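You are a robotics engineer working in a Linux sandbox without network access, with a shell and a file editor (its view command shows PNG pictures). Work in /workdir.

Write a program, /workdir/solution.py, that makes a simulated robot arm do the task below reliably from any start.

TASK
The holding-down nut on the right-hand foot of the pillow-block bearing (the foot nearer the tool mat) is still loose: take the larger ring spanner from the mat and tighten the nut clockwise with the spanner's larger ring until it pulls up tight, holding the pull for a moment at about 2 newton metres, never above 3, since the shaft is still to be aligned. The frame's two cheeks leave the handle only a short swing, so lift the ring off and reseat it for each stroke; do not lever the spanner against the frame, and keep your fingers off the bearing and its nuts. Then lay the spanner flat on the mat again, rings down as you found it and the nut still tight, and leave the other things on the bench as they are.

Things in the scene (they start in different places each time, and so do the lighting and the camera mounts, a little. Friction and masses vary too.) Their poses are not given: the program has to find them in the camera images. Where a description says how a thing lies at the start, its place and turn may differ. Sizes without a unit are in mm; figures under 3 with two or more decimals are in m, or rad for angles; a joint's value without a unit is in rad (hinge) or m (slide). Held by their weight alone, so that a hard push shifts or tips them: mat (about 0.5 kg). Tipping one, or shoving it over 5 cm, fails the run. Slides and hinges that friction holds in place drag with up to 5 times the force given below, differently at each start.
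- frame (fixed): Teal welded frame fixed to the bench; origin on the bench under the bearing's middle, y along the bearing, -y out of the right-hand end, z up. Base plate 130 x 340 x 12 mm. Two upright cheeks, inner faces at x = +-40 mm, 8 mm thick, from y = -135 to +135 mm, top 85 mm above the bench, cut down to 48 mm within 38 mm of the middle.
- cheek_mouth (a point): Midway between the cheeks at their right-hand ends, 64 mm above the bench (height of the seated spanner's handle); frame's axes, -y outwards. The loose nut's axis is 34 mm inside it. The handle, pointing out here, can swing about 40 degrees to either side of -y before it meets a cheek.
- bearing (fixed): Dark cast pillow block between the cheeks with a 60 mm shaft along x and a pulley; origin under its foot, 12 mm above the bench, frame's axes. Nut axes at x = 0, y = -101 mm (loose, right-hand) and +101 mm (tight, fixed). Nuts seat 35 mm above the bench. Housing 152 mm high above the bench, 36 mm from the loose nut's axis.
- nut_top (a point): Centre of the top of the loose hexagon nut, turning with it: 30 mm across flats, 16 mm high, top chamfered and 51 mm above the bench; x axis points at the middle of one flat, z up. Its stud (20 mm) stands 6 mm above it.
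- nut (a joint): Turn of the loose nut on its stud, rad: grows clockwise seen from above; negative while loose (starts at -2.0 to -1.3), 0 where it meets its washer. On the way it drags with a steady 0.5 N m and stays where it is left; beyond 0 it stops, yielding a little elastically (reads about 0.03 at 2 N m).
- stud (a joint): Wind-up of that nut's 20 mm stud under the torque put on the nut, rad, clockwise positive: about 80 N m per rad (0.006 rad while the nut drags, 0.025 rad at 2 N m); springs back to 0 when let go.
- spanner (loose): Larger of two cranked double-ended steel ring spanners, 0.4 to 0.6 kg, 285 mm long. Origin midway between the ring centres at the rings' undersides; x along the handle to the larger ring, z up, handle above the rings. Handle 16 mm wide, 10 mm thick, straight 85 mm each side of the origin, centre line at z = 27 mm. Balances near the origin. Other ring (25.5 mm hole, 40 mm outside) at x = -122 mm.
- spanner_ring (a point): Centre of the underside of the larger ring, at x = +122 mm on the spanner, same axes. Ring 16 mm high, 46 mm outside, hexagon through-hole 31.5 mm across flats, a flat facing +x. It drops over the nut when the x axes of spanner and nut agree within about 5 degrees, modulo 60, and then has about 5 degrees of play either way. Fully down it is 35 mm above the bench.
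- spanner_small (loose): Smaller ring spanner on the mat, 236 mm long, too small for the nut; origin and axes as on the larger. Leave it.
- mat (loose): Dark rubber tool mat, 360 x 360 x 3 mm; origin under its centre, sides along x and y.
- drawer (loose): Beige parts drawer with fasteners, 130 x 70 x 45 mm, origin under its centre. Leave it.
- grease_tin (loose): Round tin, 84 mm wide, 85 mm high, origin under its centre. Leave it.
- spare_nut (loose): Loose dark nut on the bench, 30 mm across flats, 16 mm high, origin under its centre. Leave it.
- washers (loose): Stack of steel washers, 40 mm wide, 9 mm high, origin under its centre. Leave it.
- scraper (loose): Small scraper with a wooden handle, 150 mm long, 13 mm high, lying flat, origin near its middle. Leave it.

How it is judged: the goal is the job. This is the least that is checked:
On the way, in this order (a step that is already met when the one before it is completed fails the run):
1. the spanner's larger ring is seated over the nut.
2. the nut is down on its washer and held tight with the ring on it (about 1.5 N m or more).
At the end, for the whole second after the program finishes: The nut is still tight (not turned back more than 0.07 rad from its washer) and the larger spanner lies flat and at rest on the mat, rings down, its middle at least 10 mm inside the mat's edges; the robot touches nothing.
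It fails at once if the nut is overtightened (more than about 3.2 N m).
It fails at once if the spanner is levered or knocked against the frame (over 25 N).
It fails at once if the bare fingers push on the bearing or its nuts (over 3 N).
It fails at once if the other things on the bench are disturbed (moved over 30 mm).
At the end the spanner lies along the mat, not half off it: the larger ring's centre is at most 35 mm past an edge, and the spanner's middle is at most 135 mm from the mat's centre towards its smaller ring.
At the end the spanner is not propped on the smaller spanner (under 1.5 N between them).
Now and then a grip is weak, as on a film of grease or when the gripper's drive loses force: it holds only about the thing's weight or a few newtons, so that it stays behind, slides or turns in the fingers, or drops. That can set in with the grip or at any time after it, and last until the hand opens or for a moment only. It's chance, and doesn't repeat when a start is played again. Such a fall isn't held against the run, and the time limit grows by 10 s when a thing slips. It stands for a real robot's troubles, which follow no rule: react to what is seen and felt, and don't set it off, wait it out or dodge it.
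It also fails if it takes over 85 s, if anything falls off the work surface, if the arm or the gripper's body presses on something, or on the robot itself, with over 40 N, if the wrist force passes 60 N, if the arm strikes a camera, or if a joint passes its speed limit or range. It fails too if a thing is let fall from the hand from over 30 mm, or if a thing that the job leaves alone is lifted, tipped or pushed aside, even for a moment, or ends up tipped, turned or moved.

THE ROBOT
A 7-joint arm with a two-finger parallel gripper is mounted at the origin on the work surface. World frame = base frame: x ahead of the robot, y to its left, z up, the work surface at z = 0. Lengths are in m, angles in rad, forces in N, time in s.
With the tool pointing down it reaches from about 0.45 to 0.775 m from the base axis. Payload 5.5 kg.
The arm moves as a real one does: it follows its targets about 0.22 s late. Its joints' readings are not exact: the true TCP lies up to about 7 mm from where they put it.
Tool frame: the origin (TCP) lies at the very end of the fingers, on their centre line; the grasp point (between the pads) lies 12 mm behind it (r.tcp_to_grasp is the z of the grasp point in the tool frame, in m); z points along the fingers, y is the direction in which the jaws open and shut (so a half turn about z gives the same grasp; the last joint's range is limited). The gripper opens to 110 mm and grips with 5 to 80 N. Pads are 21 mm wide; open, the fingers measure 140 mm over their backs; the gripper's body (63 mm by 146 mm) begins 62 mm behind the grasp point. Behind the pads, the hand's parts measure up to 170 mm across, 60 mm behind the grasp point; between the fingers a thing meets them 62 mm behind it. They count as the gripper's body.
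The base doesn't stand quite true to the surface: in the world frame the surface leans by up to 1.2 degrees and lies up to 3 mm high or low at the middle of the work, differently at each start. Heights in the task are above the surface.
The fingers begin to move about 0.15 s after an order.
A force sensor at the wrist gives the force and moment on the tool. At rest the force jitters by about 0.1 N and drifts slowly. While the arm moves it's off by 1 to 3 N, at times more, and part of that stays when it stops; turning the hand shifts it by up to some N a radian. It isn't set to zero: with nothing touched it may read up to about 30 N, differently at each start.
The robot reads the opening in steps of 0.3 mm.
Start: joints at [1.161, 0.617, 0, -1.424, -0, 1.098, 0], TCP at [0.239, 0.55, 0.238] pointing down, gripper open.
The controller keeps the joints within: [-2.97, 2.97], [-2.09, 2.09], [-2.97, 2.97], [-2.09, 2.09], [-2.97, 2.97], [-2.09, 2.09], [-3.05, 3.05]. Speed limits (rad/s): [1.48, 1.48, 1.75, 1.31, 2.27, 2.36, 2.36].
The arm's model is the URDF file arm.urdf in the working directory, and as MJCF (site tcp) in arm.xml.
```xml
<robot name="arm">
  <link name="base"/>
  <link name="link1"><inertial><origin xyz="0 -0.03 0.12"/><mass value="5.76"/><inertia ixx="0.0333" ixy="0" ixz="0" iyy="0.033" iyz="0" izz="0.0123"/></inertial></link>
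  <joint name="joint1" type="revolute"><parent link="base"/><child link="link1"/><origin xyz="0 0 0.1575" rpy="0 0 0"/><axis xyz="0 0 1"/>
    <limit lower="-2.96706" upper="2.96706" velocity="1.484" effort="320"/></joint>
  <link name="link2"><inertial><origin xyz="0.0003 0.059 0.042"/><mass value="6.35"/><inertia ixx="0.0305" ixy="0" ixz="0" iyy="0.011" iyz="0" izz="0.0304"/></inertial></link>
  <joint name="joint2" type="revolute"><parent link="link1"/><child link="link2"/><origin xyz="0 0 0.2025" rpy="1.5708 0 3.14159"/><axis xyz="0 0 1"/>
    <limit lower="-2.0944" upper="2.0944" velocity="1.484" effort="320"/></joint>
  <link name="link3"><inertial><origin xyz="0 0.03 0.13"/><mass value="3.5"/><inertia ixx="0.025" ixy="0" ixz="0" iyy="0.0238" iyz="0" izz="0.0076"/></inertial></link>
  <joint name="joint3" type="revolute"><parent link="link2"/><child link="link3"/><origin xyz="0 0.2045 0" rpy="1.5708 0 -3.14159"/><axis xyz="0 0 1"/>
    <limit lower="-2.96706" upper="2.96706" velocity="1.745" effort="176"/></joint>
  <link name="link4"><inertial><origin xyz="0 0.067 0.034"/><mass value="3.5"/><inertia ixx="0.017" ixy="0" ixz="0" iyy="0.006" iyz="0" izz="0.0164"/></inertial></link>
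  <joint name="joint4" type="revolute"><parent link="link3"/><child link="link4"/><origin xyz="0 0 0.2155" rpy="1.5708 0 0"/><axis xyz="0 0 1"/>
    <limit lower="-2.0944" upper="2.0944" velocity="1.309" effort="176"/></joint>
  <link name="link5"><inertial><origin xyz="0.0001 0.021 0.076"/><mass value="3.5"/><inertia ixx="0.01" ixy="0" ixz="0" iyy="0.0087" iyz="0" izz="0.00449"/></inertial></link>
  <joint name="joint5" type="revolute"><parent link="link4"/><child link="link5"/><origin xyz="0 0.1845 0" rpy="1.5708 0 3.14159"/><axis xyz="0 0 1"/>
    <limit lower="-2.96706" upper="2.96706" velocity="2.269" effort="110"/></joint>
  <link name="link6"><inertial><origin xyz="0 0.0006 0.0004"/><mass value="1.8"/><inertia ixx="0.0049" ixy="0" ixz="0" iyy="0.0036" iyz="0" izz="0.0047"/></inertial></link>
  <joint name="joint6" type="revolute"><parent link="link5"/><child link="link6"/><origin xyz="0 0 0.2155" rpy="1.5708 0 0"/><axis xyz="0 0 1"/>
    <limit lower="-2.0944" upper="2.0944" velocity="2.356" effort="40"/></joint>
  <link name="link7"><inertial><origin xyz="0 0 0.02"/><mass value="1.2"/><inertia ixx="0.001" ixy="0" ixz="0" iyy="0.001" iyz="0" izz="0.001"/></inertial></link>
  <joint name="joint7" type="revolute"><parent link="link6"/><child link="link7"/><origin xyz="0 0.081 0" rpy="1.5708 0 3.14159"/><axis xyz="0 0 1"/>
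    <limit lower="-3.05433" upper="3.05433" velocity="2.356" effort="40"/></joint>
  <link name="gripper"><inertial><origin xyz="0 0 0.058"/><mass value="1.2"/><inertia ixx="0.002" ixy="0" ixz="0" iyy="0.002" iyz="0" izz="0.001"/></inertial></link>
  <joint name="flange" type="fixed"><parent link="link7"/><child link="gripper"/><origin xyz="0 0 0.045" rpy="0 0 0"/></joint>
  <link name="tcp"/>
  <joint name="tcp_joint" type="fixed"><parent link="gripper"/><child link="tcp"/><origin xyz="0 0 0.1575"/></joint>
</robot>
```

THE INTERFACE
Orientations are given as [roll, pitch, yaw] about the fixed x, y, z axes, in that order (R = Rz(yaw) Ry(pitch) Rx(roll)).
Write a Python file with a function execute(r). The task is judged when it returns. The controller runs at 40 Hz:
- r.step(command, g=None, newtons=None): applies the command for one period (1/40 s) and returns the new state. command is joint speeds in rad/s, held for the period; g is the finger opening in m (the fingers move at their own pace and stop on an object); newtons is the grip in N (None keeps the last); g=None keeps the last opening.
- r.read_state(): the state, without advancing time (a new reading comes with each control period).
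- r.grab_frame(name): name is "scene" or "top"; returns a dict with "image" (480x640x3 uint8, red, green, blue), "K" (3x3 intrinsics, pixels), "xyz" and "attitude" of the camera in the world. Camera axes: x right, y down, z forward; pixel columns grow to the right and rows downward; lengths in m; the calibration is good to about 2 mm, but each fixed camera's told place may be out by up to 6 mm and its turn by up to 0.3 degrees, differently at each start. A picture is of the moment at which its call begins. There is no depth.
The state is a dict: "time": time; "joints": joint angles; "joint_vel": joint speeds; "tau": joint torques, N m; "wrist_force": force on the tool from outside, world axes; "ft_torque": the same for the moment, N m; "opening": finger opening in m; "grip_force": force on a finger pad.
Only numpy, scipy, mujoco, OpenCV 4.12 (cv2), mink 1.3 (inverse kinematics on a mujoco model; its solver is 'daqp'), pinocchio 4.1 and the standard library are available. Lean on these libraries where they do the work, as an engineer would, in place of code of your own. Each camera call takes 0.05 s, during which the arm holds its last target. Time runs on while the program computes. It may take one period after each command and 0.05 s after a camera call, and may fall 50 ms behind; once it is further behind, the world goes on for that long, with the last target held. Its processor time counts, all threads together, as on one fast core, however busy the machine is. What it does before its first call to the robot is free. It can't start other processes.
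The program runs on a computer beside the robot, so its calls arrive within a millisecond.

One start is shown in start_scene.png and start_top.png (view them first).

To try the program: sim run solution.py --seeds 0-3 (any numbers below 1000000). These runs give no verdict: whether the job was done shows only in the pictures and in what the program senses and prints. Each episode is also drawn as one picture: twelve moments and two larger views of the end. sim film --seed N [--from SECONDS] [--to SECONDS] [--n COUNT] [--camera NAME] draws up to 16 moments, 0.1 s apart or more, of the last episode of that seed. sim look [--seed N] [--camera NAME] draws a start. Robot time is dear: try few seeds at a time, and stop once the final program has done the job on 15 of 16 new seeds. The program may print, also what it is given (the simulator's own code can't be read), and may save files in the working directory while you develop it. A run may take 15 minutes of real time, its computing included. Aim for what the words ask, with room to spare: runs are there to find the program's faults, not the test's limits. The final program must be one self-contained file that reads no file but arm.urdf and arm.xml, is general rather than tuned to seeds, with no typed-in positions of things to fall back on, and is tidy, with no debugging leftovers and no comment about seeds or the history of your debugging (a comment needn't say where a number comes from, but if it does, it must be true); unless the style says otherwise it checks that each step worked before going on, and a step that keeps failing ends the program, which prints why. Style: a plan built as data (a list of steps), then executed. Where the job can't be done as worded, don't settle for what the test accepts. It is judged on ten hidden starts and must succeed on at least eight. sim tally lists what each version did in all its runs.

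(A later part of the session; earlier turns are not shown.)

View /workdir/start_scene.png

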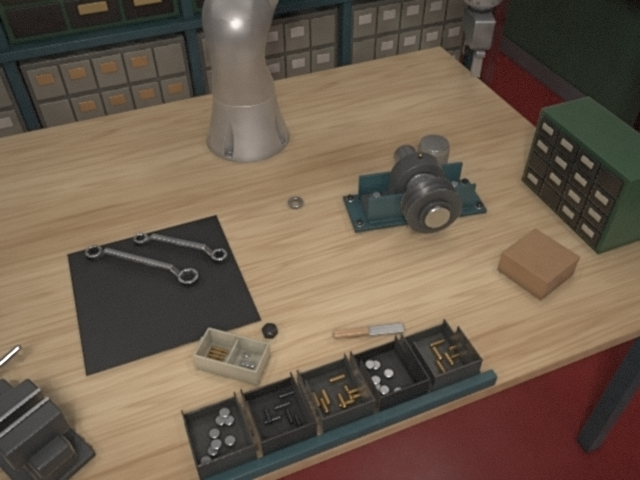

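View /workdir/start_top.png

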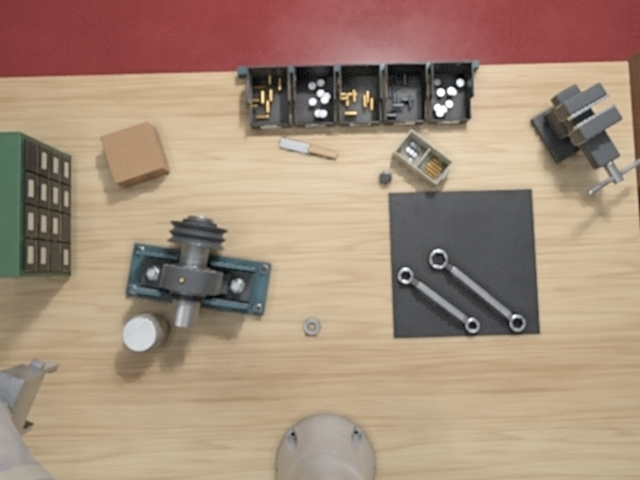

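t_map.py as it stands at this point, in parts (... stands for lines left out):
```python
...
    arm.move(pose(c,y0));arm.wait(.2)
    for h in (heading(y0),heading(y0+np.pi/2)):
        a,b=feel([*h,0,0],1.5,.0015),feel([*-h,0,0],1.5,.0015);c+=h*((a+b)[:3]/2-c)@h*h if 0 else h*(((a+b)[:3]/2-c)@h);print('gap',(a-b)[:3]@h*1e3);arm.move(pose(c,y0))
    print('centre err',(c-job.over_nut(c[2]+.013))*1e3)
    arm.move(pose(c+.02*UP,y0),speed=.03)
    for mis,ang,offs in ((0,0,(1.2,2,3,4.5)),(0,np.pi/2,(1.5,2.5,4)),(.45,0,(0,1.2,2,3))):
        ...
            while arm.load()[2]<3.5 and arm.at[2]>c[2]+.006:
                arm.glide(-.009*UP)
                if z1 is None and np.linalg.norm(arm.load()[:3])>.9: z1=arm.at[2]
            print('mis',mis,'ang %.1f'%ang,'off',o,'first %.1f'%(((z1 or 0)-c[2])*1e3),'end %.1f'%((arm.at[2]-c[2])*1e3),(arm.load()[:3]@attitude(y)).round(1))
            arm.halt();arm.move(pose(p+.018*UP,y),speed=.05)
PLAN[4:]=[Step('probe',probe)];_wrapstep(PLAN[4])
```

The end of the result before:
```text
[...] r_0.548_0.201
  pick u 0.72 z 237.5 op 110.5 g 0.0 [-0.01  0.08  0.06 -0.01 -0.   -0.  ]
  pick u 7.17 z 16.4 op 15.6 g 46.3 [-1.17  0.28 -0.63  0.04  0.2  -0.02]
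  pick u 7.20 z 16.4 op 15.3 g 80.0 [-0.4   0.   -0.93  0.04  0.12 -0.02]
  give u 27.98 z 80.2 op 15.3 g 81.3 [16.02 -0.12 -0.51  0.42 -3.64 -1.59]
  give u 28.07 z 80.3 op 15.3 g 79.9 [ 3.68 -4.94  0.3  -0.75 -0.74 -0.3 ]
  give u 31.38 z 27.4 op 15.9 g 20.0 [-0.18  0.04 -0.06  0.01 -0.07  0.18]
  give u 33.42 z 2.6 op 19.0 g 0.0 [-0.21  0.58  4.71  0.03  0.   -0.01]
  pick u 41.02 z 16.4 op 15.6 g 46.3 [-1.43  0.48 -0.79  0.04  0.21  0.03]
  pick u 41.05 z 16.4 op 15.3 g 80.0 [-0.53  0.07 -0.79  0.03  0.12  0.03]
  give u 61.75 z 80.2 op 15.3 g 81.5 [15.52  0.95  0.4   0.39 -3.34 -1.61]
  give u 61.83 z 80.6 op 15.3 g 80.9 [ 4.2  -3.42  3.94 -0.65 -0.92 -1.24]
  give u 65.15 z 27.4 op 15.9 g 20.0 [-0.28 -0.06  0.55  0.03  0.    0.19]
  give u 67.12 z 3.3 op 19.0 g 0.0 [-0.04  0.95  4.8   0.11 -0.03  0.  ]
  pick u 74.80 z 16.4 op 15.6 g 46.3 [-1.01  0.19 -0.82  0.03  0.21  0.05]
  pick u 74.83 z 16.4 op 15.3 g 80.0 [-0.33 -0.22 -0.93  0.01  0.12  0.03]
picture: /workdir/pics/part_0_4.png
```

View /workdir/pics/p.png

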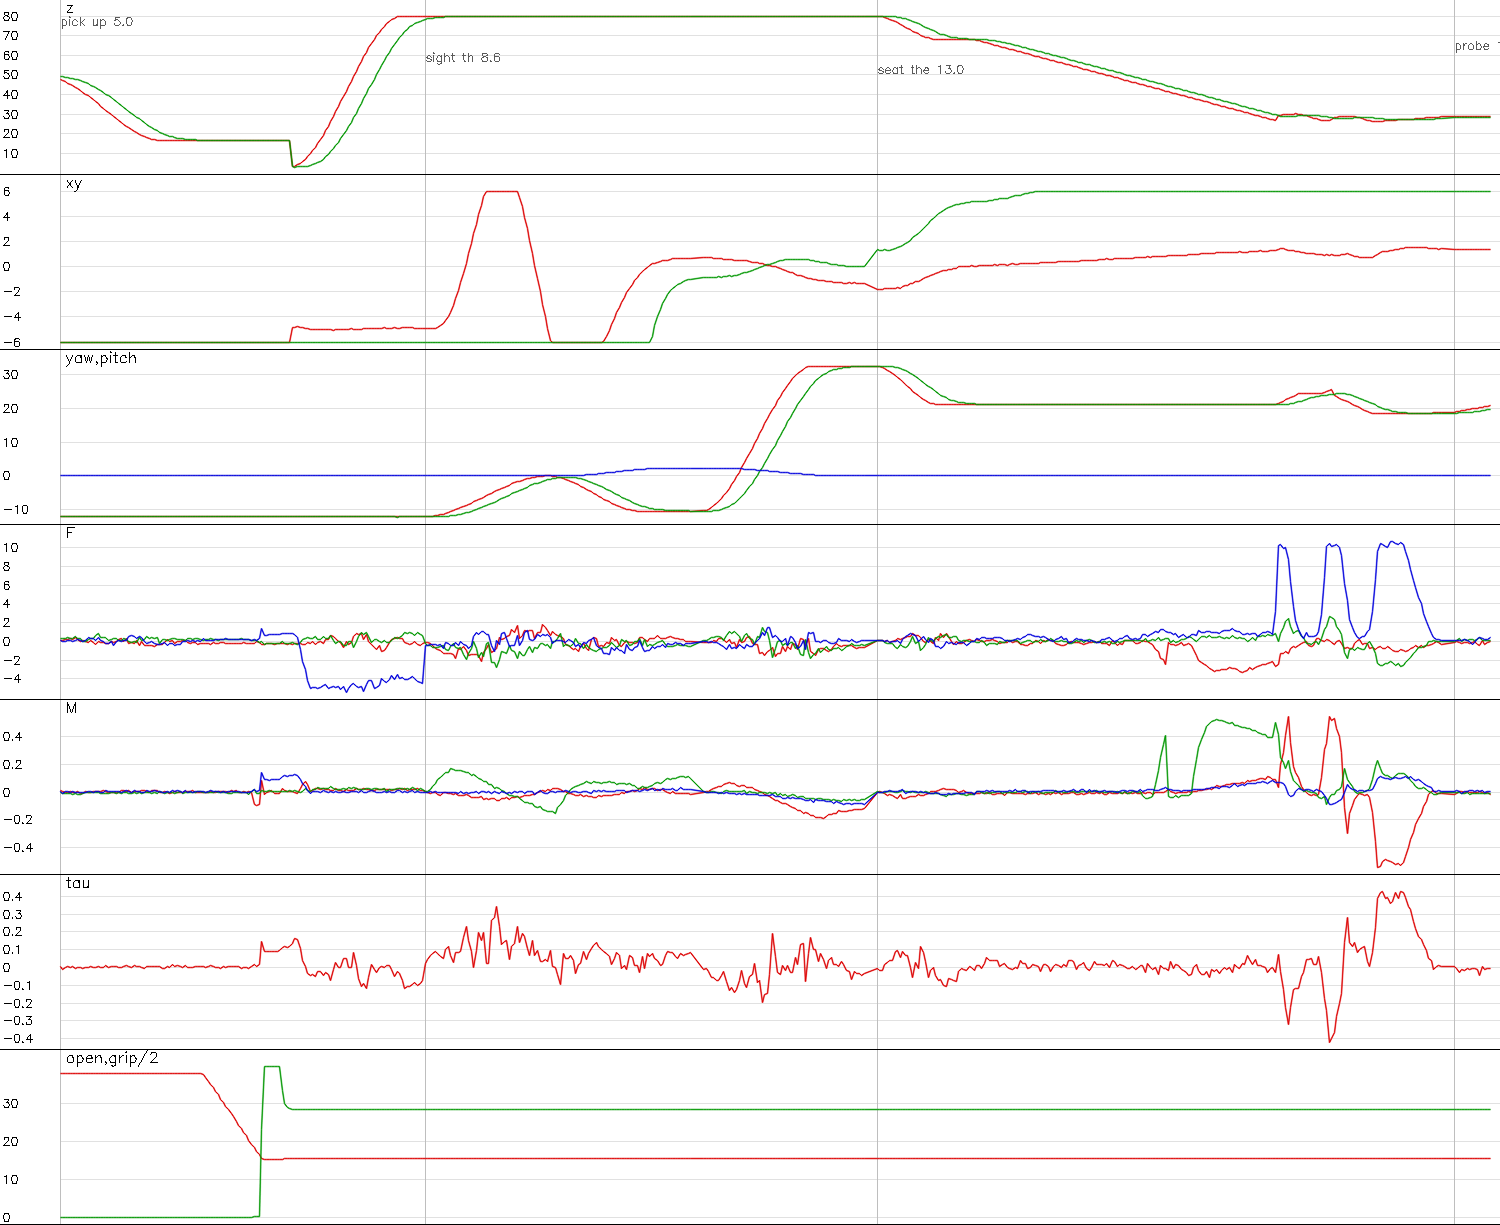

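```bash
cd /workdir; sed -i 's/arm.target\[:3\] - 0.08 \* heading(arm.target\[3\]), arm.target\[3\])/arm.target[:3] - 0.08 * heading(job.frame_yaw), job.frame_yaw)/; s/max(self.pad_forces) > 0.4 \* self.grip/max(self.pad_forces) > 0.9 * self.grip/' solution.py
cat > t_map.py <<'E'
def probe(job):
    arm=job.arm;y0=job.frame_yaw+.25
    arm.move(pose(job.over_nut(.066),y0),speed=.05);arm.wait(.35);arm.tare()
    while arm.load()[2]<2.:
        require(arm.at[2]>.036,'x');arm.step(pose(job.over_nut(arm.target[2]-.012*DT),y0))
    arm.halt();z=arm.at[2]+.001;print('first contact',z*1e3);c=job.over_nut(z);c0=c.copy();c[2]=z+.0042
    arm.move(pose(c,y0));arm.wait(.3);arm.tare()
    def feel(d):
        arm.move(pose(c+.001*d,y0),speed=.1);R=[]
        while -arm.load()[:3]@d<1.2 and np.abs(arm.target[:3]-c).max()<.012: arm.glide(.005*d)
        a=arm.at[:3].copy();arm.halt();return a
    for h in (heading(y0),heading(y0+np.pi/2)):
        a,b=feel(h),feel(-h);c+=h*(((a+b)/2-c)@h);print('gap',(a-b)@h*1e3);arm.move(pose(c,y0))
    print('centre err',((c-c0)*1e3).round(2),'local',((c-c0)@attitude(y0)*1e3).round(2))
    View(job.robot,2)
    arm.move(pose(c,job.frame_yaw+.6));arm.wait(.3);arm.tare()
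    sweep_until_down(job,[job.frame_yaw-.6],z-.010)
    c[2]=arm.at[2]+.002;y0=arm.target[3];print('down',c[2]*1e3,np.degrees(y0-job.frame_yaw),((arm.at[:3]-c)*1e3).round(1));arm.move(pose(c,y0));arm.wait(.2)
    def turn(s):
        while arm.torque()*-s<.3 and abs(arm.target[3]-y0)<.3: arm.glide(np.zeros(3),s*.12)
        a=arm.at[3];arm.halt();arm.move(pose(c,y0));return a
    a,b=turn(1),turn(-1);y0=(a+b)/2;print('play',np.degrees([a-b,y0-job.frame_yaw]))
    arm.move(pose(c,y0));arm.move(pose(c+.02*UP,y0),speed=.03)
    for mis,ang,offs in ((0,0,(1.,1.6,2.3,3)),(0,np.pi/2,(1.,1.6,2.3,3)),(.45,0,(0,1.,2,3))):
        for o in offs:
            p=c+o*1e-3*heading(y0+ang);y=y0-mis*np.sign(y0-job.frame_yaw)
            arm.move(pose(p+.0185*UP,y),speed=.03);arm.wait(.25);arm.tare();z1=None
            while arm.load()[2]<4.5 and arm.at[2]>c[2]+.007:
                arm.glide(-.009*UP)
                if z1 is None and np.linalg.norm(arm.load()[:3])>.9: z1=arm.at[2]
            print('mis',mis,'ang %.1f'%ang,'off',o,'first %.1f'%(((z1 or 0)-c[2])*1e3),'end %.1f'%((arm.at[2]-c[2])*1e3),(arm.load()[:3]@attitude(y)).round(1))
            arm.halt();arm.move(pose(p+.0185*UP,y),speed=.1)
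PLAN[3:]=[Step('probe',probe)];_wrapstep(PLAN[3])
E
sh dev.sh 1,6 t_map.py
```

```text
seed 1: ran (58.54 s, 0.47 s of it while the program computed)
  peaks (forces smoothed over 0.04 s; joint_speed as a share of its limit): {'wrist_N': 6.83, 'joint_speed': 0.78}
      0.0  0.0 survey nut [0.602 0.152] fy 99.9 fit -10.1 sp [ 0.382 -0.346  1.131] rest [ 0.393 -0.346  1.131]
      0.0  8.9 pick up off 0.122
      8.9  4.5 sight t e [0.3 4.8] off [119.6   0.2]
    first contact 43.024192094820464
    gap 11.814673822863663
    gap 14.275722005781278
    centre err [0.91 1.72 4.2 ] local [ 1.2  -1.54  4.2 ]
    down 29.01215846183812 20.769720073492152 [ 0.2 -0.1 -2. ]
    play [13.89158464 20.76639327]
    mis 0 ang 0.0 off 1.0 first 13.9 end 12.3 [-1.1  0.1  4.9]
    mis 0 ang 0.0 off 1.6 first 14.1 end 12.3 [-0.9  0.1  4.8]
    mis 0 ang 0.0 off 2.3 first 14.2 end 12.5 [-0.7  0.3  4.5]
    mis 0 ang 0.0 off 3 first 16.9 end 15.4 [-1.1 -0.1  4.5]
    mis 0 ang 1.6 off 1.0 first -29.0 end 6.9 [-0.1 -0.2  0.1]
    mis 0 ang 1.6 off 1.6 first 14.2 end 12.1 [-1.1  0.3  4.8]
    mis 0 ang 1.6 off 2.3 first 14.2 end 12.3 [-1.   0.1  4.5]
    mis 0 ang 1.6 off 3 first 14.4 end 12.0 [-1.2  0.4  4.7]
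    mis 0.45 ang 0.0 off 0 first 14.0 end 12.1 [-0.7 -0.1  4.8]
    mis 0.45 ang 0.0 off 1.0 first 16.6 end 12.5 [-2.7 -0.7  4.7]
    mis 0.45 ang 0.0 off 2 first 17.0 end 15.2 [-0.8 -0.1  4.6]
    mis 0.45 ang 0.0 off 3 first 17.0 end 15.2 [-0.8  0.1  4.9]
     13.5 43.8 probe 
    Done after 57.2 s: the nut is tight and the spanner is on the mat.
    data/r_0.602_0.152.pkl
seed 6: ran (57.98 s, 0.53 s of it while the program computed)
  peaks (forces smoothed over 0.04 s; joint_speed as a share of its limit): {'wrist_N': 6.83, 'joint_speed': 0.73}
      0.0  0.0 survey nut [0.548 0.201] fy 86.6 fit 18.1 sp [ 0.522 -0.375  1.233] rest [ 0.552 -0.37   1.233]
      0.0  8.7 pick up off 0.107
      8.7  4.8 sight t e [ 3.1 -1. ] off [111.3   0.6]
    first contact 52.05719219114376
    gap 11.95751637533841
    gap 14.236571217221256
    centre err [1.93 2.8  4.2 ] local [ 2.38 -2.43  4.2 ]
    down 34.96236001903819 18.263029719794755 [-0.  -0.1 -2. ]
    play [14.5864542  16.19341671]
    mis 0 ang 0.0 off 1.0 first 14.2 end 12.5 [-1.   0.2  4.9]
    mis 0 ang 0.0 off 1.6 first 14.2 end 12.7 [-1.3  0.   4.7]
    mis 0 ang 0.0 off 2.3 first 14.2 end 12.7 [-0.7  0.5  5. ]
    mis 0 ang 0.0 off 3 first 17.2 end 15.6 [-0.9  0.2  4.8]
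    mis 0 ang 1.6 off 1.0 first 14.0 end 6.8 [ 0.3 -0.3  0.1]
    mis 0 ang 1.6 off 1.6 first 14.2 end 12.5 [-0.8  0.3  4.9]
    mis 0 ang 1.6 off 2.3 first 14.2 end 12.5 [-1.   0.2  4.6]
    mis 0 ang 1.6 off 3 first 14.2 end 12.5 [-1.1  0.2  4.5]
    mis 0.45 ang 0.0 off 0 first 14.0 end 12.3 [-1.2 -0.3  5. ]
    mis 0.45 ang 0.0 off 1.0 first 14.2 end 12.7 [-2.7 -0.4  4.9]
    mis 0.45 ang 0.0 off 2 first 17.0 end 15.4 [-1.3  0.1  4.5]
    mis 0.45 ang 0.0 off 3 first 17.2 end 15.6 [-0.7  0.1  4.8]
     13.5 43.1 probe 
    Done after 56.6 s: the nut is tight and the spanner is on the mat.
    data/r_0.548_0.201.pkl
seed 1 drawn, picture: /workdir/pics/film_19_1.png
seed 6 drawn, picture: /workdir/pics/film_19_6.png
2 run
```

```bash
cd /workdir; python3 - <<'E'
s=open('solution.py').read()
def rep(a,b):
    global s
    assert s.count(a)==1,(s.count(a),a); s=s.replace(a,b)
rep("from dataclasses import dataclass\n","from dataclasses import dataclass\nfrom enum import Enum, auto\n")
rep("""WRIST_HEIGHT = 0.283 ""","""SENSOR_HEIGHT = 0.20        # of the point that moments refer to, above the TCP
WRIST_HEIGHT = 0.283 """)
rep("NUT_ARM, NUT_SEAT, NUT_EDGE = 0.101, 0.035, 0.047\n","""NUT_ARM, NUT_SEAT, NUT_TOP = 0.101, 0.035, 0.051
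NUT_OUTLINE = 0.041         # height at which a nut's outline seems to lie, its sides being seen too
STUD_ROOM = 0.00575         # between the stud and the centred ring's flats
""")
rep("PLAY = 0.085 ","PLAY = 0.10  ")
rep("HOVER = 0.080 ","HOVER = 0.085 ")
rep("GRIP_STIFFNESS, STUD_STIFFNESS = 28.0, 80.0     # N m / rad\n","GRIP_STIFFNESS, STUD_STIFFNESS = 28.0, 80.0     # N m / rad\nRING_STIFFNESS = 1700.0     # N / m, of the held ring when pressed down\n")
rep("TRIES = 3","TRIES, ROUNDS = 4, 16       # failures of one step, and passes through the plan, before giving up")
# spanner fit with pitch
rep('''    def match(self, view, steel, origin, yaw):
        ahead, left = heading(yaw)[..., None, :], heading(yaw + np.pi / 2)[..., None, :]

        def level(p):
            points = origin[..., None, :] + p[:, :1] * ahead + p[:, 1:2] * left + p[:, 2:] * UP
''','''    def match(self, view, steel, ring, yaw, pitch):
        """How well the picture shows the spanner with its larger ring's underside at `ring`."""
        ahead, left = heading(yaw)[..., None, :], heading(yaw + np.pi / 2)[..., None, :]
        tilt = attitude(0.0, pitch)

        def level(p):
            p = (p - [self.arm, 0, 0]) @ tilt.T
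            points = ring + p[:, :1] * ahead + p[:, 1:2] * left + p[:, 2:] * UP
''')
a=s.index('def find_spanner');b=s.index('def find_frame')
s=s[:a]+'''def find_spanner(view, mat, outline, support=lambda point: MAT_TOP):
    """Pose of a lying spanner's origin: every direction is tried from each ring-like spot.

    `support` gives the height of whatever the larger ring would rest on at a place.
    """
    cell, steel = 0.002, steel_image(view, mat)
    plan, grid = view.plan(steel, MAT_TOP + outline.ring_top, cell)
    off_rim = np.hypot(*np.mgrid[-14:15, -14:15]) * cell - outline.radii[0]
    on = (off_rim > -0.007) & (off_rim < 0)
    beside = (off_rim < -0.010) | ((off_rim > 0.001) & (off_rim < 0.005))
    ringness = cv2.filter2D(plan, -1, on / on.sum() - beside / beside.sum())
    peaks = ringness == cv2.dilate(ringness, np.ones((11, 11), np.uint8))
    yaws, starts = np.arange(0, 2 * np.pi, 0.03), []
    for spot in grid[peaks][np.argsort(-ringness[peaks])[:14]]:
        height = support(spot)
        ring = view.along_sight(spot, height + outline.ring_top) - outline.ring_top * UP
        pitch = np.arcsin(max(height - MAT_TOP, 0.0) / (2 * outline.arm))
        scores = outline.match(view, steel, ring, yaws, pitch)
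        starts.append((scores.max(), ring, yaws[scores.argmax()], pitch))

    def refine(ring, yaw, pitch):       # yaw is held in tenths, to be on the scale of the lengths
        x, score = maximise(
            lambda x: outline.match(view, steel, np.append(x[:2], ring[2]), 10 * x[2], pitch),
            [*ring[:2], yaw / 10], 0.002)
        origin = np.append(x[:2], ring[2]) - outline.arm * attitude(10 * x[2], pitch)[:, 0]
        return score, pose(origin, wrap(10 * x[2]), pitch)

    fits = [refine(*start[1:]) for start in sorted(starts, key=lambda start: -start[0])[:3]]
    score, found = max(fits, key=lambda fit: fit[0])
    require(score > 0.22, "a spanner is not to be seen")
    return found


'''+s[b:]
a=s.index('def find_nut');b=s.index('def find_ring')
s=s[:a]+'''def find_nut(view, guess):
    """Centre of a nut, and the direction of a flat from the sixfold ripple around its outline."""
    directions = circle(1.0, 72)
    centre, clarity = view.find_disc(np.append(guess[:2], NUT_OUTLINE), 0.012, directions, 0.0157, 0.002)
    require(clarity > 0.2, "a nut is not to be seen")
    around = sum(view.sample(view.shade, centre + r * directions) for r in (0.015, 0.016, 0.017))
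    return centre, FLAT / 2 - np.angle(np.fft.rfft(around)[6]) / 6


'''+s[b:]
rep("self.jaws, self.grip, self.holding = None, FIRM, False","self.jaws, self.grip = None, FIRM\n        self.holding = self.gripping = False    # whether to watch the opening, and the pads' force")
rep("deque(maxlen=8), deque(maxlen=4)","deque(maxlen=8), deque(maxlen=2)")
rep('''            require(max(self.pad_forces)''','''        if self.gripping:
            require(max(self.pad_forces)''')
rep("        self.holding = True\n","        self.holding = self.gripping = True\n")
rep("self.holding, self.jaws = False, OPENING\n        self.wait(0.45)","self.holding = self.gripping = False\n        self.jaws = OPENING\n        self.wait(0.4)")
rep('''    def torque(self, samples=3):
        """Clockwise torque that the upright hand puts on the nut about the work point."""
        load = self.load(samples)
        return load[5] - np.cross(attitude(self.at[3]) @ self.offset, load[:3])[2]
''','''    def moment(self, samples=3):
        """Moment on the hand about the work point, in the hand's axes."""
        force, moment = self.load(samples).reshape(2, 3) @ attitude(*self.at[3:])
        return moment + np.cross(SENSOR_HEIGHT * UP - self.offset, force)

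    def torque(self, samples=3):
        """Clockwise torque put on the nut."""
        return self.moment(samples)[2]
''')
s=s[:s.index('# ---------------------------------------------------------------- what is known')]+'''# ---------------------------------------------------------------- what is known

class Spanner(Enum):
    LOST = auto()
    LYING = auto()          # where it was last seen
    AT_HAND = auto()        # lying between the open fingers
    HELD = auto()
    ON_NUT = auto()         # held, with its ring down over the nut
    IN_DOUBT = auto()       # in the fingers, but no longer as it was gripped


class Job:
    def __init__(self, robot):
        self.robot, self.arm = robot, Arm(robot)
        self.state = None
        self.view = self.mat = None
        self.spanner = None             # pose of the larger spanner's origin where it lies
        self.small = None               # centres and radii of discs covering the smaller one
        self.resting_place = None       # pose in which the larger one is to be left
        self.nut = self.frame_yaw = None    # as the camera has them
        self.flat = None                # a spanner yaw at which the ring fits the nut
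        self.camera_error = None        # where the camera sees the ring less where the arm has it
        self.seated = None              # where the arm has the ring when it is fully down
        self.turned = 0.0
        self.drag = None                # torque that it takes to run the nut down
        self.on_washer = self.tight = self.laid = False

    def done(self):
        return self.laid and self.state is Spanner.LYING

    def clearance(self, points):
        """Distance from the points to the smaller spanner, seen from above."""
        centres, radii = self.small
        return (np.linalg.norm((points[..., None, :] - centres)[..., :2], axis=-1) - radii).min(-1)

    def finger_room(self, points, yaw):
        """Gap between the smaller spanner and fingers that are open around the points."""
        across = OPENING / 2 + 0.015
        corners = [points + x * heading(yaw) + y * heading(yaw + np.pi / 2)
                   for x in (-0.011, 0.011) for y in (-across, across)]
        return self.clearance(np.array(corners)).min(0)

    def support(self, point):
        """Height of what a fallen ring rests on at a place: nut, foot, base plate, or bench."""
        along, across, _ = (self.view.along_sight(point, 0.06) - self.nut) @ attitude(self.frame_yaw)
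        if np.hypot(along, across) < 0.03:
            return (NUT_SEAT + NUT_TOP) / 2 + 0.003
        if along > -0.045 and along < 0.04 and abs(across) < 0.04:
            return NUT_SEAT
        if along > -0.085 and along < 0.04 and abs(across) < 0.075:
            return 0.012
        return MAT_TOP

    def seat_yaw(self):
        """The fitting yaw that leaves the longest clockwise stroke."""
        middle = self.frame_yaw + SWING - FLAT / 2 + 0.03
        return middle + wrap(self.flat - middle, FLAT)

    def within_swing(self, yaw, limit):
        return self.frame_yaw + np.clip(yaw - self.frame_yaw, -limit, limit)

    def inwards(self, yaw):
        """The sense of turning that takes the handle away from the nearer cheek."""
        return 1.0 if yaw < self.frame_yaw else -1.0

    def handle_swing(self, torque):
        """The handle's angle in the frame; under torque it trails the hand."""
        return self.arm.target[3] + torque / GRIP_STIFFNESS - self.frame_yaw

    def over_nut(self, z):
        """Where the nut's axis is, if its top proves to be at height z."""
        rise = NUT_TOP - NUT_OUTLINE
        return self.view.along_sight(self.nut, z - rise) + rise * UP - self.camera_error


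def choose_resting_place(job):
    """A pose well inside the mat, clear of the smaller spanner, near where the larger lay."""
    steps = np.arange(-0.13, 0.131, 0.013)
    origins = job.mat.centre + np.array([(x, y, 0.0) for x in steps for y in steps])
    origins = origins[np.linalg.norm(origins, axis=1) > 0.48]
    along, radii = (values[::2] for values in LARGE.discs())
    options = []
    for turn in np.arange(-0.3, 0.31, 0.1):
        yaw = job.spanner[3] + turn
        points = origins[:, None] + along[:, None] * heading(yaw)
        room = np.min([(job.clearance(points) - radii).min(1), job.finger_room(origins, yaw),
                       job.mat.margin(points).min(1) - 0.01], axis=0)
        change = np.linalg.norm(origins - job.spanner[:3], axis=1) + 0.1 * abs(turn)
        merit = np.minimum(room, 0.03) - 0.03 * change
        options.append((merit.max(), pose(origins[merit.argmax()], yaw)))
    return max(options, key=lambda option: option[0])[1]


# ---------------------------------------------------------------- finding and picking up

def survey(job):
    view = job.view = View(job.robot, 4)
    job.mat = find_mat(view)
    job.spanner = find_spanner(view, job.mat, LARGE)
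    small = find_spanner(view, job.mat, SMALL)
    along, radii = SMALL.discs()
    job.small = small[:3] + along[:, None] * heading(small[3]), radii
    job.resting_place = choose_resting_place(job)
    centre, yaw = find_frame(view, job.mat)
    job.nut, job.flat = find_nut(view, centre - NUT_ARM * heading(yaw))
    span = find_nut(view, centre + NUT_ARM * heading(yaw))[0] - job.nut
    require(abs(np.linalg.norm(span) - 2 * NUT_ARM) < 0.008, "the nuts seen are not the bearing's")
    job.frame_yaw = bearing(span)
    job.state = Spanner.LYING


def look_for_spanner(job):
    """Lift the empty hand, swing it out of the camera's way, and see how the spanner lies."""
    arm = job.arm
    job.state, job.laid = Spanner.LOST, False
    if arm.jaws != OPENING:
        arm.release()
    arm.work_at(np.zeros(3))
    arm.rise_to(0.13)
    aside = bearing(job.mat.centre) - 0.6
    arm.move(pose(0.55 * heading(aside), aside + np.pi / 2, z=0.16), speed=0.42)
    arm.wait(0.2)
    job.spanner = find_spanner(View(job.robot, 2), job.mat, LARGE, job.support)
    along, radii = LARGE.discs()
    points = job.spanner[:3] + along[:, None] * heading(job.spanner[3])
    on_mat = job.mat.margin(points).min() > 0 and (job.clearance(points) - radii).min() > 0
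    job.state, job.laid = Spanner.LYING, job.tight and on_mat


def reach_handle(job):
    """Straddle the handle, as near its balance point as the smaller spanner allows."""
    arm, (origin, (yaw, pitch)) = job.arm, np.split(job.spanner, [3])
    yaw = bearing(origin) + 0.3 + wrap(yaw - bearing(origin) - 0.3)     # within the wrist's range
    shifts = np.arange(-0.020, 0.0251, 0.005)
    room = job.finger_room(origin + shifts[:, None] * heading(yaw), yaw)
    shift = shifts[np.argmax(np.minimum(room, 0.010) - 0.2 * np.abs(shifts))]
    tips = origin + attitude(yaw, pitch) @ [shift, 0, TCP_ON_HANDLE]

    def untouched():
        require(arm.load()[2] < 4, "the fingers have landed on something")

    arm.jaws = OPENING
    arm.move(pose(tips, yaw, pitch, z=arm.target[2]), speed=0.42)
    arm.move(pose(tips + 0.032 * UP, yaw, pitch), speed=0.22)
    arm.wait(0.3)
    arm.tare(afresh=True)
    arm.move(pose(tips, yaw, pitch), speed=0.04, check=untouched)
    arm.work_at([RING_ARM - shift, 0, -TCP_ON_HANDLE])
    job.state = Spanner.AT_HAND


def pick_up(job):
    arm = job.arm
    arm.move(pose(arm.target, *arm.target[3:], z=job.spanner[2] + RING_ARM * np.sin(job.spanner[4])),
             speed=0.03)
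    arm.wait(0.15)
    arm.tare(afresh=True)
    job.state, job.camera_error, job.seated = Spanner.HELD, None, None
    arm.close_on_handle()
    arm.move(pose(arm.target, arm.target[3], z=HOVER), speed=0.1)
    arm.wait(0.2)
    require(arm.load(5)[2] < -2.5, "the spanner's weight is not in the hand")
    arm.tare(afresh=True)


# ---------------------------------------------------------------- seating the ring

def sighting_pose(job, point, yaw):
    """The ring at the point, with the handle lowered just enough for the wrist not to hide it."""
    for pitch in np.arange(0, 0.19, 0.02):
        wrist = point + attitude(yaw, pitch) @ (WRIST_HEIGHT * UP - job.arm.offset)
        if np.linalg.norm(job.view.along_sight(point, wrist[2]) - wrist) > WRIST_SHADE:
            break
    return pose(point, yaw, pitch)


def sight_ring(job):
    """See the ring above the nut at two yaws: that parts the camera's error from the grip's."""
    arm, fit = job.arm, job.seat_yaw()
    other = job.within_swing(fit + 0.8 * job.inwards(fit), 0.62)
    above, outwards = np.append(job.nut[:2], HOVER), -heading(job.frame_yaw)
    if np.linalg.norm(arm.target[:3] - above) > 0.05:
        arm.move(pose(above + 0.08 * outwards, job.frame_yaw))
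    point, rows, errors = above + 0.010 * outwards, [], []
    for yaw in (other, fit):
        arm.move(sighting_pose(job, point, yaw), speed=0.12)
        arm.wait(0.45)
        arm.tare(afresh=not rows)
        top = arm.at[:3] + attitude(*arm.at[3:]) @ (RING_HEIGHT * UP)
        error = find_ring(View(job.robot, 2), top, yaw) - top
        rows.append(np.hstack([np.eye(2), attitude(yaw)[:2, :2]]))
        errors.append(error[:2])
        point = job.view.along_sight(job.nut, HOVER + RING_HEIGHT) - error - RING_HEIGHT * UP
    doubt = np.diag([0.02, 0.02, 0.08, 0.4])    # the pads fix the ring sideways, not lengthways
    x = np.linalg.lstsq(np.vstack([*rows, doubt]), np.concatenate([*errors, np.zeros(4)]))[0]
    job.camera_error = np.append(x[:2], 0.0)
    arm.work_at(arm.offset + np.append(x[2:], 0.0))


def require_level(arm, lowest):
    """A weak grip lets the spanner pivot: the hand sinks too far, or the far ring meets the bench."""
    require(arm.at[2] > lowest and arm.moment()[1] < 0.7, "the spanner gives way in the fingers")


def contact_height(arm):
    return arm.at[2] + arm.load()[2] / RING_STIFFNESS


def land_on_nut(job):
    """Lower the ring round the stud, so far out of line that the nut's top is sure to stop it."""
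    arm, fit = job.arm, job.seat_yaw()
    yaw = fit + 0.3 * job.inwards(fit)
    aside = -0.0015 * heading(fit)
    arm.move(pose(job.over_nut(NUT_TOP + 0.017) + aside, yaw), speed=0.05)
    arm.wait(0.3)
    arm.tare()
    while arm.load()[2] < 2.0:
        require_level(arm, NUT_TOP - 0.018)
        arm.step(pose(job.over_nut(arm.target[2] - 0.014 * DT) + aside, yaw))
    height = contact_height(arm)
    arm.halt()
    for _ in range(4):
        arm.step()
        require_level(arm, NUT_TOP - 0.020)
    return height


def centre_on_stud(job, height, yaw):
    """Just clear of the nut, touch the stud with a flat and a corner of the ring's hole."""
    arm = job.arm
    arm.move(pose(arm.target, yaw, z=height + 0.0043), turn=0.8)
    arm.wait(0.25)
    arm.tare()
    ways = -heading(yaw), -job.inwards(yaw) * heading(yaw + np.pi / 2)
    rooms = STUD_ROOM + 0.0002, STUD_ROOM / np.cos(FLAT / 2) + 0.0005   # with the grip's give
    for way, room in zip(ways, rooms):
        start = arm.target[:3].copy()
        while -arm.load()[:3] @ way < 1.2:
            require((arm.at[:3] - start) @ way < 2 * room, "the ring finds no stud")
            arm.glide(0.0065 * way)
        centre = start + way * ((arm.at[:3] - start) @ way - room)
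        arm.halt()
        arm.move(pose(centre, yaw), speed=0.1)
        arm.wait(0.1)


def pressing(arm):
    """Velocity that sinks the ring under a light force and keeps it from binding."""
    return arm.give_way() + UP * np.clip(0.005 * (arm.load()[2] - PRESS), -0.018, 0.004)


def sink(job, bottom, yaws=()):
    """Press the ring down, turning through the yaws while the nut stops it. True if it gets down."""
    arm, yaws, resting = job.arm, deque(yaws), 0.0
    deadline = arm.time + 10
    while arm.time < deadline:
        require_level(arm, bottom - 0.009)
        force, turn = arm.load()[2], 0.0
        resting = resting + DT if force > 0.7 * PRESS else 0.0
        if arm.at[2] < bottom + 0.004:
            if resting > 0.25:
                return True
        elif not yaws:
            if resting > 0.3:
                return False
        elif force > 0.5 * PRESS:
            turn = np.clip((yaws[0] - arm.target[3]) / DT, -0.25, 0.25)
            if abs(turn) < 0.01 or arm.torque() * np.sign(turn) < -BITE:
                yaws.popleft()
        arm.glide(pressing(arm), turn)
    return False


def settle(job):
    """Take the pressure off the seated ring, and note where it is."""
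    arm = job.arm
    arm.move(pose(arm.at, arm.target[3], z=contact_height(arm) - 0.0002))
    job.seated, job.flat, job.state = arm.target[:3].copy(), arm.target[3], Spanner.ON_NUT


def seat_ring(job):
    arm, fit = job.arm, job.seat_yaw()
    if job.seated is None:
        height = land_on_nut(job)
        job.seated = pose(arm.at, fit, z=height - RING_HEIGHT + 0.001)[:3]
    else:
        def swings_freely():
            require(arm.torque(8) > -0.45, "the ring has stayed on the nut")

        arm.move(pose(job.seated, fit, z=arm.target[2]), check=swings_freely)
        arm.move(pose(job.seated + 0.021 * UP, fit), speed=0.1)
        arm.wait(0.15)
        arm.tare()
        if sink(job, job.seated[2]):
            return settle(job)
        height = contact_height(arm)
    centre_on_stud(job, height, fit)
    sweep = job.within_swing(fit + job.inwards(fit) * np.array([-0.15, 0.9, 0.0]), SWING_LIMIT)
    require(sink(job, job.seated[2], sweep), "the ring does not drop over the nut")
    settle(job)


# ---------------------------------------------------------------- turning the nut

def riding(arm):
    """Velocity that keeps the seated ring on the nut's axis and resting lightly."""
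    return arm.give_way(sideways=False) + UP * np.clip(0.0004 * (arm.load()[2] - 0.5), -0.002, 0.002)


def stroke_speed(job):
    """Once the washer may be near, slow enough for the arm's lag not to overtighten the nut."""
    if job.turned < SURELY_LOOSE:
        return 0.4
    drag = job.drag or TIGHT
    peak = np.clip(drag + 0.9, TIGHT, TORQUE_LIMIT)
    return np.clip((peak - drag - 0.2) / 3.6, 0.04, 0.28)


def stroke(job):
    """Swing clockwise to the end of the room, or until the torque climbs above the nut's drag."""
    arm, start, bite, speed = job.arm, job.arm.at[3], None, 0.0
    running = deque(maxlen=40)
    job.on_washer = False
    while job.handle_swing(arm.torque(8)) > -SWING:
        speed = min(speed + 2.0 * DT, stroke_speed(job))
        arm.glide(riding(arm), -speed)
        torque = arm.torque()
        if bite is None:
            require(start - arm.at[3] < 3.5 * PLAY, "the ring turns without the nut")
            bite = arm.at[3] if torque > BITE else None
            continue
        job.turned += speed * DT
        if bite - arm.at[3] > 0.02 + torque / 20:     # past the wind-up of grip and stud
            running.append(torque)
        if len(running) > 12:
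            require(np.median(running) > BITE - 0.1, "the ring has come off the nut")
            job.drag = np.median(running)
        if job.turned > SURELY_LOOSE and job.drag and torque > job.drag + 0.2 + 0.4 * speed:
            job.on_washer = True
            return arm.halt()
        require(torque < TORQUE_LIMIT, "the nut is too stiff to turn")
    arm.wait(0.3)


def pull_tight(job):
    """Bring the torque to the mark and hold it. A nut that runs on is left for another stroke."""
    arm, held = job.arm, 0.0
    mark = np.clip(job.drag + 0.35, TIGHT, TORQUE_LIMIT)
    deadline = arm.time + 6
    while held < 1.0:
        torque = arm.torque()
        if job.handle_swing(torque) < -SWING_LIMIT or arm.time > deadline:
            return
        arm.glide(riding(arm), np.clip(0.1 * (torque - mark), -0.08, 0.08))
        held = held + DT if abs(torque - mark) < 0.15 else 0.0
    job.tight = True
    print(f"Held {arm.torque(8):.2f} N m; the nut ran down at {job.drag:.2f} N m.")


def ease_off(arm):
    """Turn back to the middle of the ring's play, which leaves the nut where it is."""
    torque = arm.torque()
    arm.halt()
    if abs(torque) > BITE:
        back = torque / GRIP_STIFFNESS + torque / STUD_STIFFNESS + np.sign(torque) * PLAY
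        arm.move(arm.target + [0, 0, 0, back, 0], turn=0.4)
        arm.wait(0.15)


def lift_ring(job):
    arm = job.arm
    ease_off(arm)
    job.flat = arm.target[3]
    deadline = arm.time + 2.5
    while arm.target[2] < job.seated[2] + 0.027:
        require(arm.time < deadline, "the ring sticks on the nut")
        arm.glide(arm.give_way() + UP * np.clip(0.007 * (arm.load()[2] + 4.5), -0.005, 0.028))
    arm.wait(0.3)
    require(abs(arm.load(5)[2]) < 1.2, "the ring has not come free with the hand")
    arm.tare()
    job.state = Spanner.HELD


# ---------------------------------------------------------------- putting down

def lay_down(job):
    """Lower the spanner, in a grip soft enough to let it level, until the mat carries it."""
    arm, yaw = job.arm, job.resting_place[3]
    ring = job.resting_place[:3] + RING_ARM * heading(yaw)
    arm.gripping = False
    if np.linalg.norm((arm.target[:3] - job.nut)[:2]) < 0.07:
        arm.rise_to(HOVER + 0.005)
        arm.move(pose(arm.target[:3] - 0.08 * heading(job.frame_yaw), arm.target[3]), speed=0.2)
    arm.rise_to(HOVER - 0.02)
    arm.move(pose(ring, yaw, z=min(arm.target[2], HOVER)))
    arm.wait(0.3)
    arm.tare(afresh=True)
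    speed = 0.0
    while arm.load()[2] < 5.0:
        require(arm.at[2] > MAT_TOP - 0.02, "the spanner does not come to rest on the mat")
        near = arm.target[2] < MAT_TOP + 0.014 or arm.load()[2] > 2.5
        arm.grip = SOFT if near else arm.grip
        speed = 0.011 if near else min(speed + 0.3 * DT, 0.07)
        arm.glide(-speed * UP)
    arm.halt()
    arm.wait(0.1)
    arm.release()
    job.spanner, job.state, job.laid = job.resting_place, Spanner.AT_HAND, job.tight


# ---------------------------------------------------------------- remedies

def take_stock(job):
    """Find out whether the spanner is on the nut, merely in the fingers, or gone."""
    arm = job.arm
    arm.holding = arm.gripping = False
    was_on_nut = job.state is Spanner.ON_NUT
    if arm.jaws != 0.0 or not arm.handle_in_jaws():
        job.state = Spanner.ON_NUT if was_on_nut and arm.jaws == 0.0 else Spanner.LOST
        return
    job.state = Spanner.IN_DOUBT
    if job.seated is not None and (was_on_nut or arm.at[2] < job.seated[2] + 0.008):
        start, sense = arm.target[3], job.inwards(arm.target[3])
        while abs(arm.torque()) < BITE and abs(arm.at[3] - start) < 2.4 * PLAY:
            arm.glide(arm.give_way(), 0.2 * sense)
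        if abs(arm.torque()) >= BITE:
            job.state = Spanner.ON_NUT
            ease_off(arm)
        arm.halt()


def regrip(job):
    """Let the spanner hang on the nut, grip it afresh at its droop and bring it level."""
    arm = job.arm
    job.state = Spanner.IN_DOUBT
    if arm.target[2] > job.seated[2] + 0.003:
        arm.move(pose(job.seated, arm.target[3]), speed=0.04)
    arm.release()
    arm.move(pose(job.seated, arm.target[3], SAG), speed=0.05, turn=0.3)
    arm.wait(0.15)
    arm.close_on_handle()
    while arm.target[4] > 0:
        arm.step(arm.target + DT * np.array([*riding(arm), 0.0, -0.12]))
    arm.target[4] = 0.0
    require(sink(job, job.seated[2] + 0.002), "the ring is no longer down on the nut")
    settle(job)


def put_down(job):
    """Lay a doubtfully held spanner on the mat, where it can be gripped afresh."""
    arm = job.arm
    if arm.at[2] < MAT_TOP + 0.006:
        arm.release()
        job.state = Spanner.AT_HAND
    else:
        arm.holding = True
        lay_down(job)


def forget_place(job):
    job.state = Spanner.LOST


# ---------------------------------------------------------------- the plan

@dataclass(frozen=True)
class Step:
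    name: str
    action: Callable
    states: tuple                           # of the spanner, in which the step is taken ...
    needed: Callable = lambda job: True     # ... if this holds too
    afterwards: tuple = ()                  # steps to add to the RECOVERY when this one fails


ANY = tuple(Spanner)
LOOK_AGAIN = (Step("doubt the spanner's place", forget_place, (Spanner.AT_HAND,)),)

PLAN = [
    Step("survey the bench", survey, (None,)),
    Step("look for the spanner", look_for_spanner, (Spanner.LOST,)),
    Step("reach the handle", reach_handle, (Spanner.LYING,)),
    Step("pick up the spanner", pick_up, (Spanner.AT_HAND,), lambda job: not job.laid),
    Step("sight the ring", sight_ring, (Spanner.HELD,),
         lambda job: not job.tight and job.camera_error is None),
    Step("seat the ring", seat_ring, (Spanner.HELD,), lambda job: not job.tight),
    Step("make a stroke", stroke, (Spanner.ON_NUT,), lambda job: not job.tight),
    Step("pull tight", pull_tight, (Spanner.ON_NUT,), lambda job: job.on_washer and not job.tight),
    Step("lift the ring off", lift_ring, (Spanner.ON_NUT,)),
    Step("lay the spanner down", lay_down, (Spanner.HELD,), lambda job: job.tight),
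    Step("inspect the mat", look_for_spanner, (Spanner.AT_HAND,), lambda job: job.laid),
]

RECOVERY = [
    Step("take stock", take_stock, ANY),
    Step("regrip on the nut", regrip, (Spanner.ON_NUT,)),
    Step("put the spanner down", put_down, (Spanner.IN_DOUBT,)),
]


def execute(r):
    """Go through the PLAN, once per stroke, until the job is done; after a failure, recover first."""
    job, agenda, failures = Job(r), PLAN, Counter()
    for _ in range(ROUNDS):
        try:
            for step in agenda:
                if job.state in step.states and step.needed(job) and not job.done():
                    step.action(job)
            agenda = PLAN
        except Trouble as trouble:
            job.arm.halt()
            print(f"At {job.arm.time:.1f} s, trying to {step.name}: {trouble}.")
            failures[step.name] += 1
            if failures[step.name] == TRIES:
                return print(f"Giving up: cannot {step.name}.")
            agenda = [*RECOVERY, *step.afterwards, *PLAN]
        if job.done():
            return print(f"Done at {job.arm.time:.1f} s: the nut is tight, the spanner on the mat.")
    print("Giving up: the job is not done after many rounds.")
'''
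open('solution.py','w').write(s)

d=open('devtail.py').read()
d=d.replace("s.name=='survey'","s.name=='survey the bench'").replace("'pick up'","'pick up the spanner'").replace("'stroke'","'make a stroke'").replace("'lift the ring'","'lift the ring off'").replace("'lay down'","'lay the spanner down'").replace("s.name=='inspect'","s.name in('inspect the mat','look for the spanner')").replace("(job.spanner-job.resting_place)[[0,1,3]]","(job.spanner-job.resting_place)")
d=d.replace("    for q in s.remedy:_wrapstep(q)\n","").replace("for _s in PLAN:","for _s in PLAN+RECOVERY:").replace("job.seated[2]+.013","job.seated[2]+.016")
d=d.replace("        print('%5.1f","        if s.name in('take stock','regrip on the nut'): x='%s z %.1f'%(job.state.name,job.arm.at[2]*1e3)\n        print('%5.1f")
open('devtail.py','w').write(d)
E
python3 off.py && sh dev.sh 0-3
```

```text
[0.6021 0.1526 0.041 ] [99.8 22.1] [ 0.382 -0.346  0.003  1.131  0.   ] [ 0.393 -0.346  0.003  1.131  0.   ] [ 0.471 -0.346  0.003] 0.0 2.66
[0.644 0.019 0.041] [79.5 13.3] [ 0.594 -0.376  0.003  1.366  0.   ] [ 0.581 -0.367  0.003  1.366  0.   ] [ 0.477 -0.354  0.003] 0.0 2.32
[ 0.5479 -0.0064  0.041 ] [78.6 19. ] [ 0.51  -0.423  0.003  0.996  0.   ] [ 0.512 -0.407  0.003  0.796  0.   ] [ 0.473 -0.355  0.003] 0.0 2.06
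[0.6195 0.1151 0.041 ] [91.1 19.3] [ 0.497 -0.41   0.003  1.207  0.   ] [ 0.502 -0.385  0.003  1.207  0.   ] [ 0.476 -0.359  0.003] 0.0 2.08
[0.5085 0.1494 0.041 ] [80.2 30.4] [ 0.455 -0.297  0.003  1.187  0.   ] [ 0.445 -0.328  0.003  1.187  0.   ] [ 0.471 -0.354  0.003] 0.0 2.07
[0.61   0.0298 0.041 ] [ 84.6 -17.3] [ 0.497 -0.39   0.003  0.933  0.   ] [ 0.499 -0.391  0.003  0.933  0.   ] [ 0.473 -0.352  0.003] 0.0 2.02
[0.5484 0.2021 0.041 ] [86.6 13.2] [ 0.522 -0.375  0.003  1.233  0.   ] [ 0.552 -0.37   0.003  1.233  0.   ] [ 0.474 -0.357  0.003] 0.0 2.21
[0.544  0.1756 0.041 ] [ 83.6 -15.7] [ 0.457 -0.302  0.003  1.111  0.   ] [ 0.435 -0.331  0.003  1.111  0.   ] [ 0.474 -0.357  0.003] 0.0 2.04
seed 0: ran (48.05 s, 0.53 s of it while the program computed)
  peaks (forces smoothed over 0.04 s; joint_speed as a share of its limit): {'wrist_N': 16.81, 'joint_speed': 0.72}
      0.0  0.0 survey  nut [ 0.548 -0.006] fy 78.6 fit 19.0 sp [ 0.51  -0.423  0.996] rest [ 0.512 -0.407  0.796]
      0.0  6.2 reach t 
      6.2  2.9 pick up off 0.122
      9.1  4.2 sight t e [ 4.5 -0.3] off [123.1   1.2]
     13.3  8.4 seat th psi 19.0 dyaw 0.0 z 39.8 dxy [1.7 0.1]
     21.8  2.8 make a  drag 1.03 turned 0.81 peak 1.14 play 3.3 end -34.2
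     24.6  2.1 lift th zero -0.01 minFz -0.8 endF [-0.1 -0.2 -0.1]
     26.7  4.2 seat th psi 32.9 dyaw 0.0 z 39.9 dxy [-0.1  0. ]
     30.9  3.1 make a  drag 1.07 turned 1.47 peak 1.37 play 6.4 end -11.2
    Held 2.01 N m; the nut ran down at 1.07 N m.
     34.0  2.1 pull ti drag 1.07 turned 1.47 peak 2.03 play 0.0 end -12.8
     36.1  2.2 lift th zero 0.02 minFz -0.5 endF [0.2 0.4 0.2]
     38.4  5.5 lay the z 3.1
     43.9  2.6 inspect d [ 0.002 -0.003 -0.    -0.008  0.   ]
    Done at 46.5 s: the nut is tight, the spanner on the mat.
    data/r_0.548_-0.006.pkl
seed 1: ran (49.74 s, 0.52 s of it while the program computed)
  peaks (forces smoothed over 0.04 s; joint_speed as a share of its limit): {'wrist_N': 33.07, 'joint_speed': 0.78}
      0.0  0.0 survey  nut [0.602 0.153] fy 99.8 fit 22.1 sp [ 0.382 -0.346  1.131] rest [ 0.393 -0.346  1.131]
      0.0  6.3 reach t 
      6.3  2.9 pick up off 0.122
      9.2  4.5 sight t e [0.5 5.9] off [118.4   0.8]
     13.6  9.3 seat th psi 22.1 dyaw 0.0 z 31.5 dxy [0.3 0.2]
     22.9  2.9 make a  drag 1.05 turned 0.78 peak 1.14 play 8.0 end -34.2
     25.8  2.1 lift th zero -0.02 minFz -0.7 endF [-0.1  0.   0. ]
     28.0  4.2 seat th psi 32.8 dyaw 0.0 z 31.4 dxy [ 0.1 -0. ]
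     32.1  3.0 make a  drag 1.05 turned 1.43 peak 1.42 play 5.8 end -10.3
    Held 2.00 N m; the nut ran down at 1.05 N m.
     35.1  2.3 pull ti drag 1.05 turned 1.43 peak 2.04 play 0.0 end -11.9
     37.4  2.2 lift th zero 0.03 minFz -0.6 endF [0.2 0.  0.2]
     39.6  6.2 lay the z 2.7
     45.8  2.4 inspect d [ 0.001  0.004 -0.    -0.001  0.   ]
    Done at 48.2 s: the nut is tight, the spanner on the mat.
    data/r_0.602_0.153.pkl
seed 2: ran (47.09 s, 0.52 s of it while the program computed)
  peaks (forces smoothed over 0.04 s; joint_speed as a share of its limit): {'wrist_N': 19.93, 'joint_speed': 0.7}
      0.0  0.0 survey  nut [0.644 0.019] fy 79.5 fit 13.3 sp [ 0.594 -0.376  1.366] rest [ 0.581 -0.367  1.366]
      0.0  6.1 reach t 
      6.1  2.9 pick up off 0.122
      9.0  4.1 sight t e [ 6.8 -0.3] off [122.3   1.1]
     13.0  8.4 seat th psi 13.3 dyaw 0.0 z 39.3 dxy [2.  0.5]
     21.5  2.6 make a  drag 1.04 turned 0.75 peak 1.10 play 2.0 end -34.3
     24.0  2.1 lift th zero -0.00 minFz -0.9 endF [-0.1 -0.   0. ]
     26.2  4.2 seat th psi 32.7 dyaw 0.0 z 39.1 dxy [ 0.1 -0.1]
     30.3  2.9 make a  drag 1.06 turned 1.39 peak 1.42 play 6.4 end -10.0
    Held 2.01 N m; the nut ran down at 1.06 N m.
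     33.2  1.9 pull ti drag 1.06 turned 1.39 peak 2.02 play 0.0 end -11.7
     35.1  2.2 lift th zero 0.05 minFz -0.8 endF [0.4 0.2 0.1]
     37.4  5.4 lay the z 3.0
     42.8  2.8 inspect d [ 0.006 -0.002 -0.    -0.007  0.   ]
    Done at 45.6 s: the nut is tight, the spanner on the mat.
    data/r_0.644_0.019.pkl
seed 3: ran (66.59 s, 0.52 s of it while the program computed)
  peaks (forces smoothed over 0.04 s; joint_speed as a share of its limit): {'wrist_N': 22.82, 'joint_speed': 0.73}
      0.0  0.0 survey  nut [0.62  0.115] fy 91.1 fit 19.3 sp [ 0.497 -0.41   1.207] rest [ 0.502 -0.385  1.207]
      0.0  6.2 reach t 
      6.2  2.9 pick up off 0.122
      9.1  4.5 sight t e [ 4.3 -4.4] off [128.2   0.3]
    At 17.4 s, trying to seat the ring: the spanner gives way in the fingers.
     17.4  0.0 take st IN_DOUBT z 33.6
     17.4  5.9 put the 
     23.3  3.0 pick up off 0.128
     26.3  4.5 sight t e [ 4.7 -4.6] off [127.6   0.2]
     30.7  9.6 seat th psi 20.4 dyaw 1.1 z 39.2 dxy [-2.2 -2.5]
     40.4  2.9 make a  drag 1.00 turned 0.67 peak 1.10 play 12.6 end -34.1
     43.2  2.1 lift th zero -0.02 minFz -0.6 endF [-0.1  0.   0.2]
     45.3  4.1 seat th psi 32.9 dyaw 0.0 z 38.9 dxy [-0.1 -0.1]
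     49.4  2.6 make a  drag 1.04 turned 1.30 peak 1.37 play 6.9 end -10.1
    Held 2.00 N m; the nut ran down at 1.04 N m.
     52.0  2.3 pull ti drag 1.04 turned 1.30 peak 2.03 play 0.0 end -11.9
     54.4  2.2 lift th zero -0.00 minFz -0.7 endF [-0.1  0.3  0.2]
     56.6  5.9 lay the z 2.9
     62.5  2.5 inspect d [ 0.003 -0.008 -0.    -0.006  0.   ]
    Done at 65.0 s: the nut is tight, the spanner on the mat.
    data/r_0.620_0.115.pkl
seed 0 drawn, picture: /workdir/pics/film_23_0.png
seed 1 drawn, picture: /workdir/pics/film_23_1.png
seed 2 drawn, picture: /workdir/pics/film_23_2.png
seed 3 drawn, picture: /workdir/pics/film_23_3.png
4 run
```

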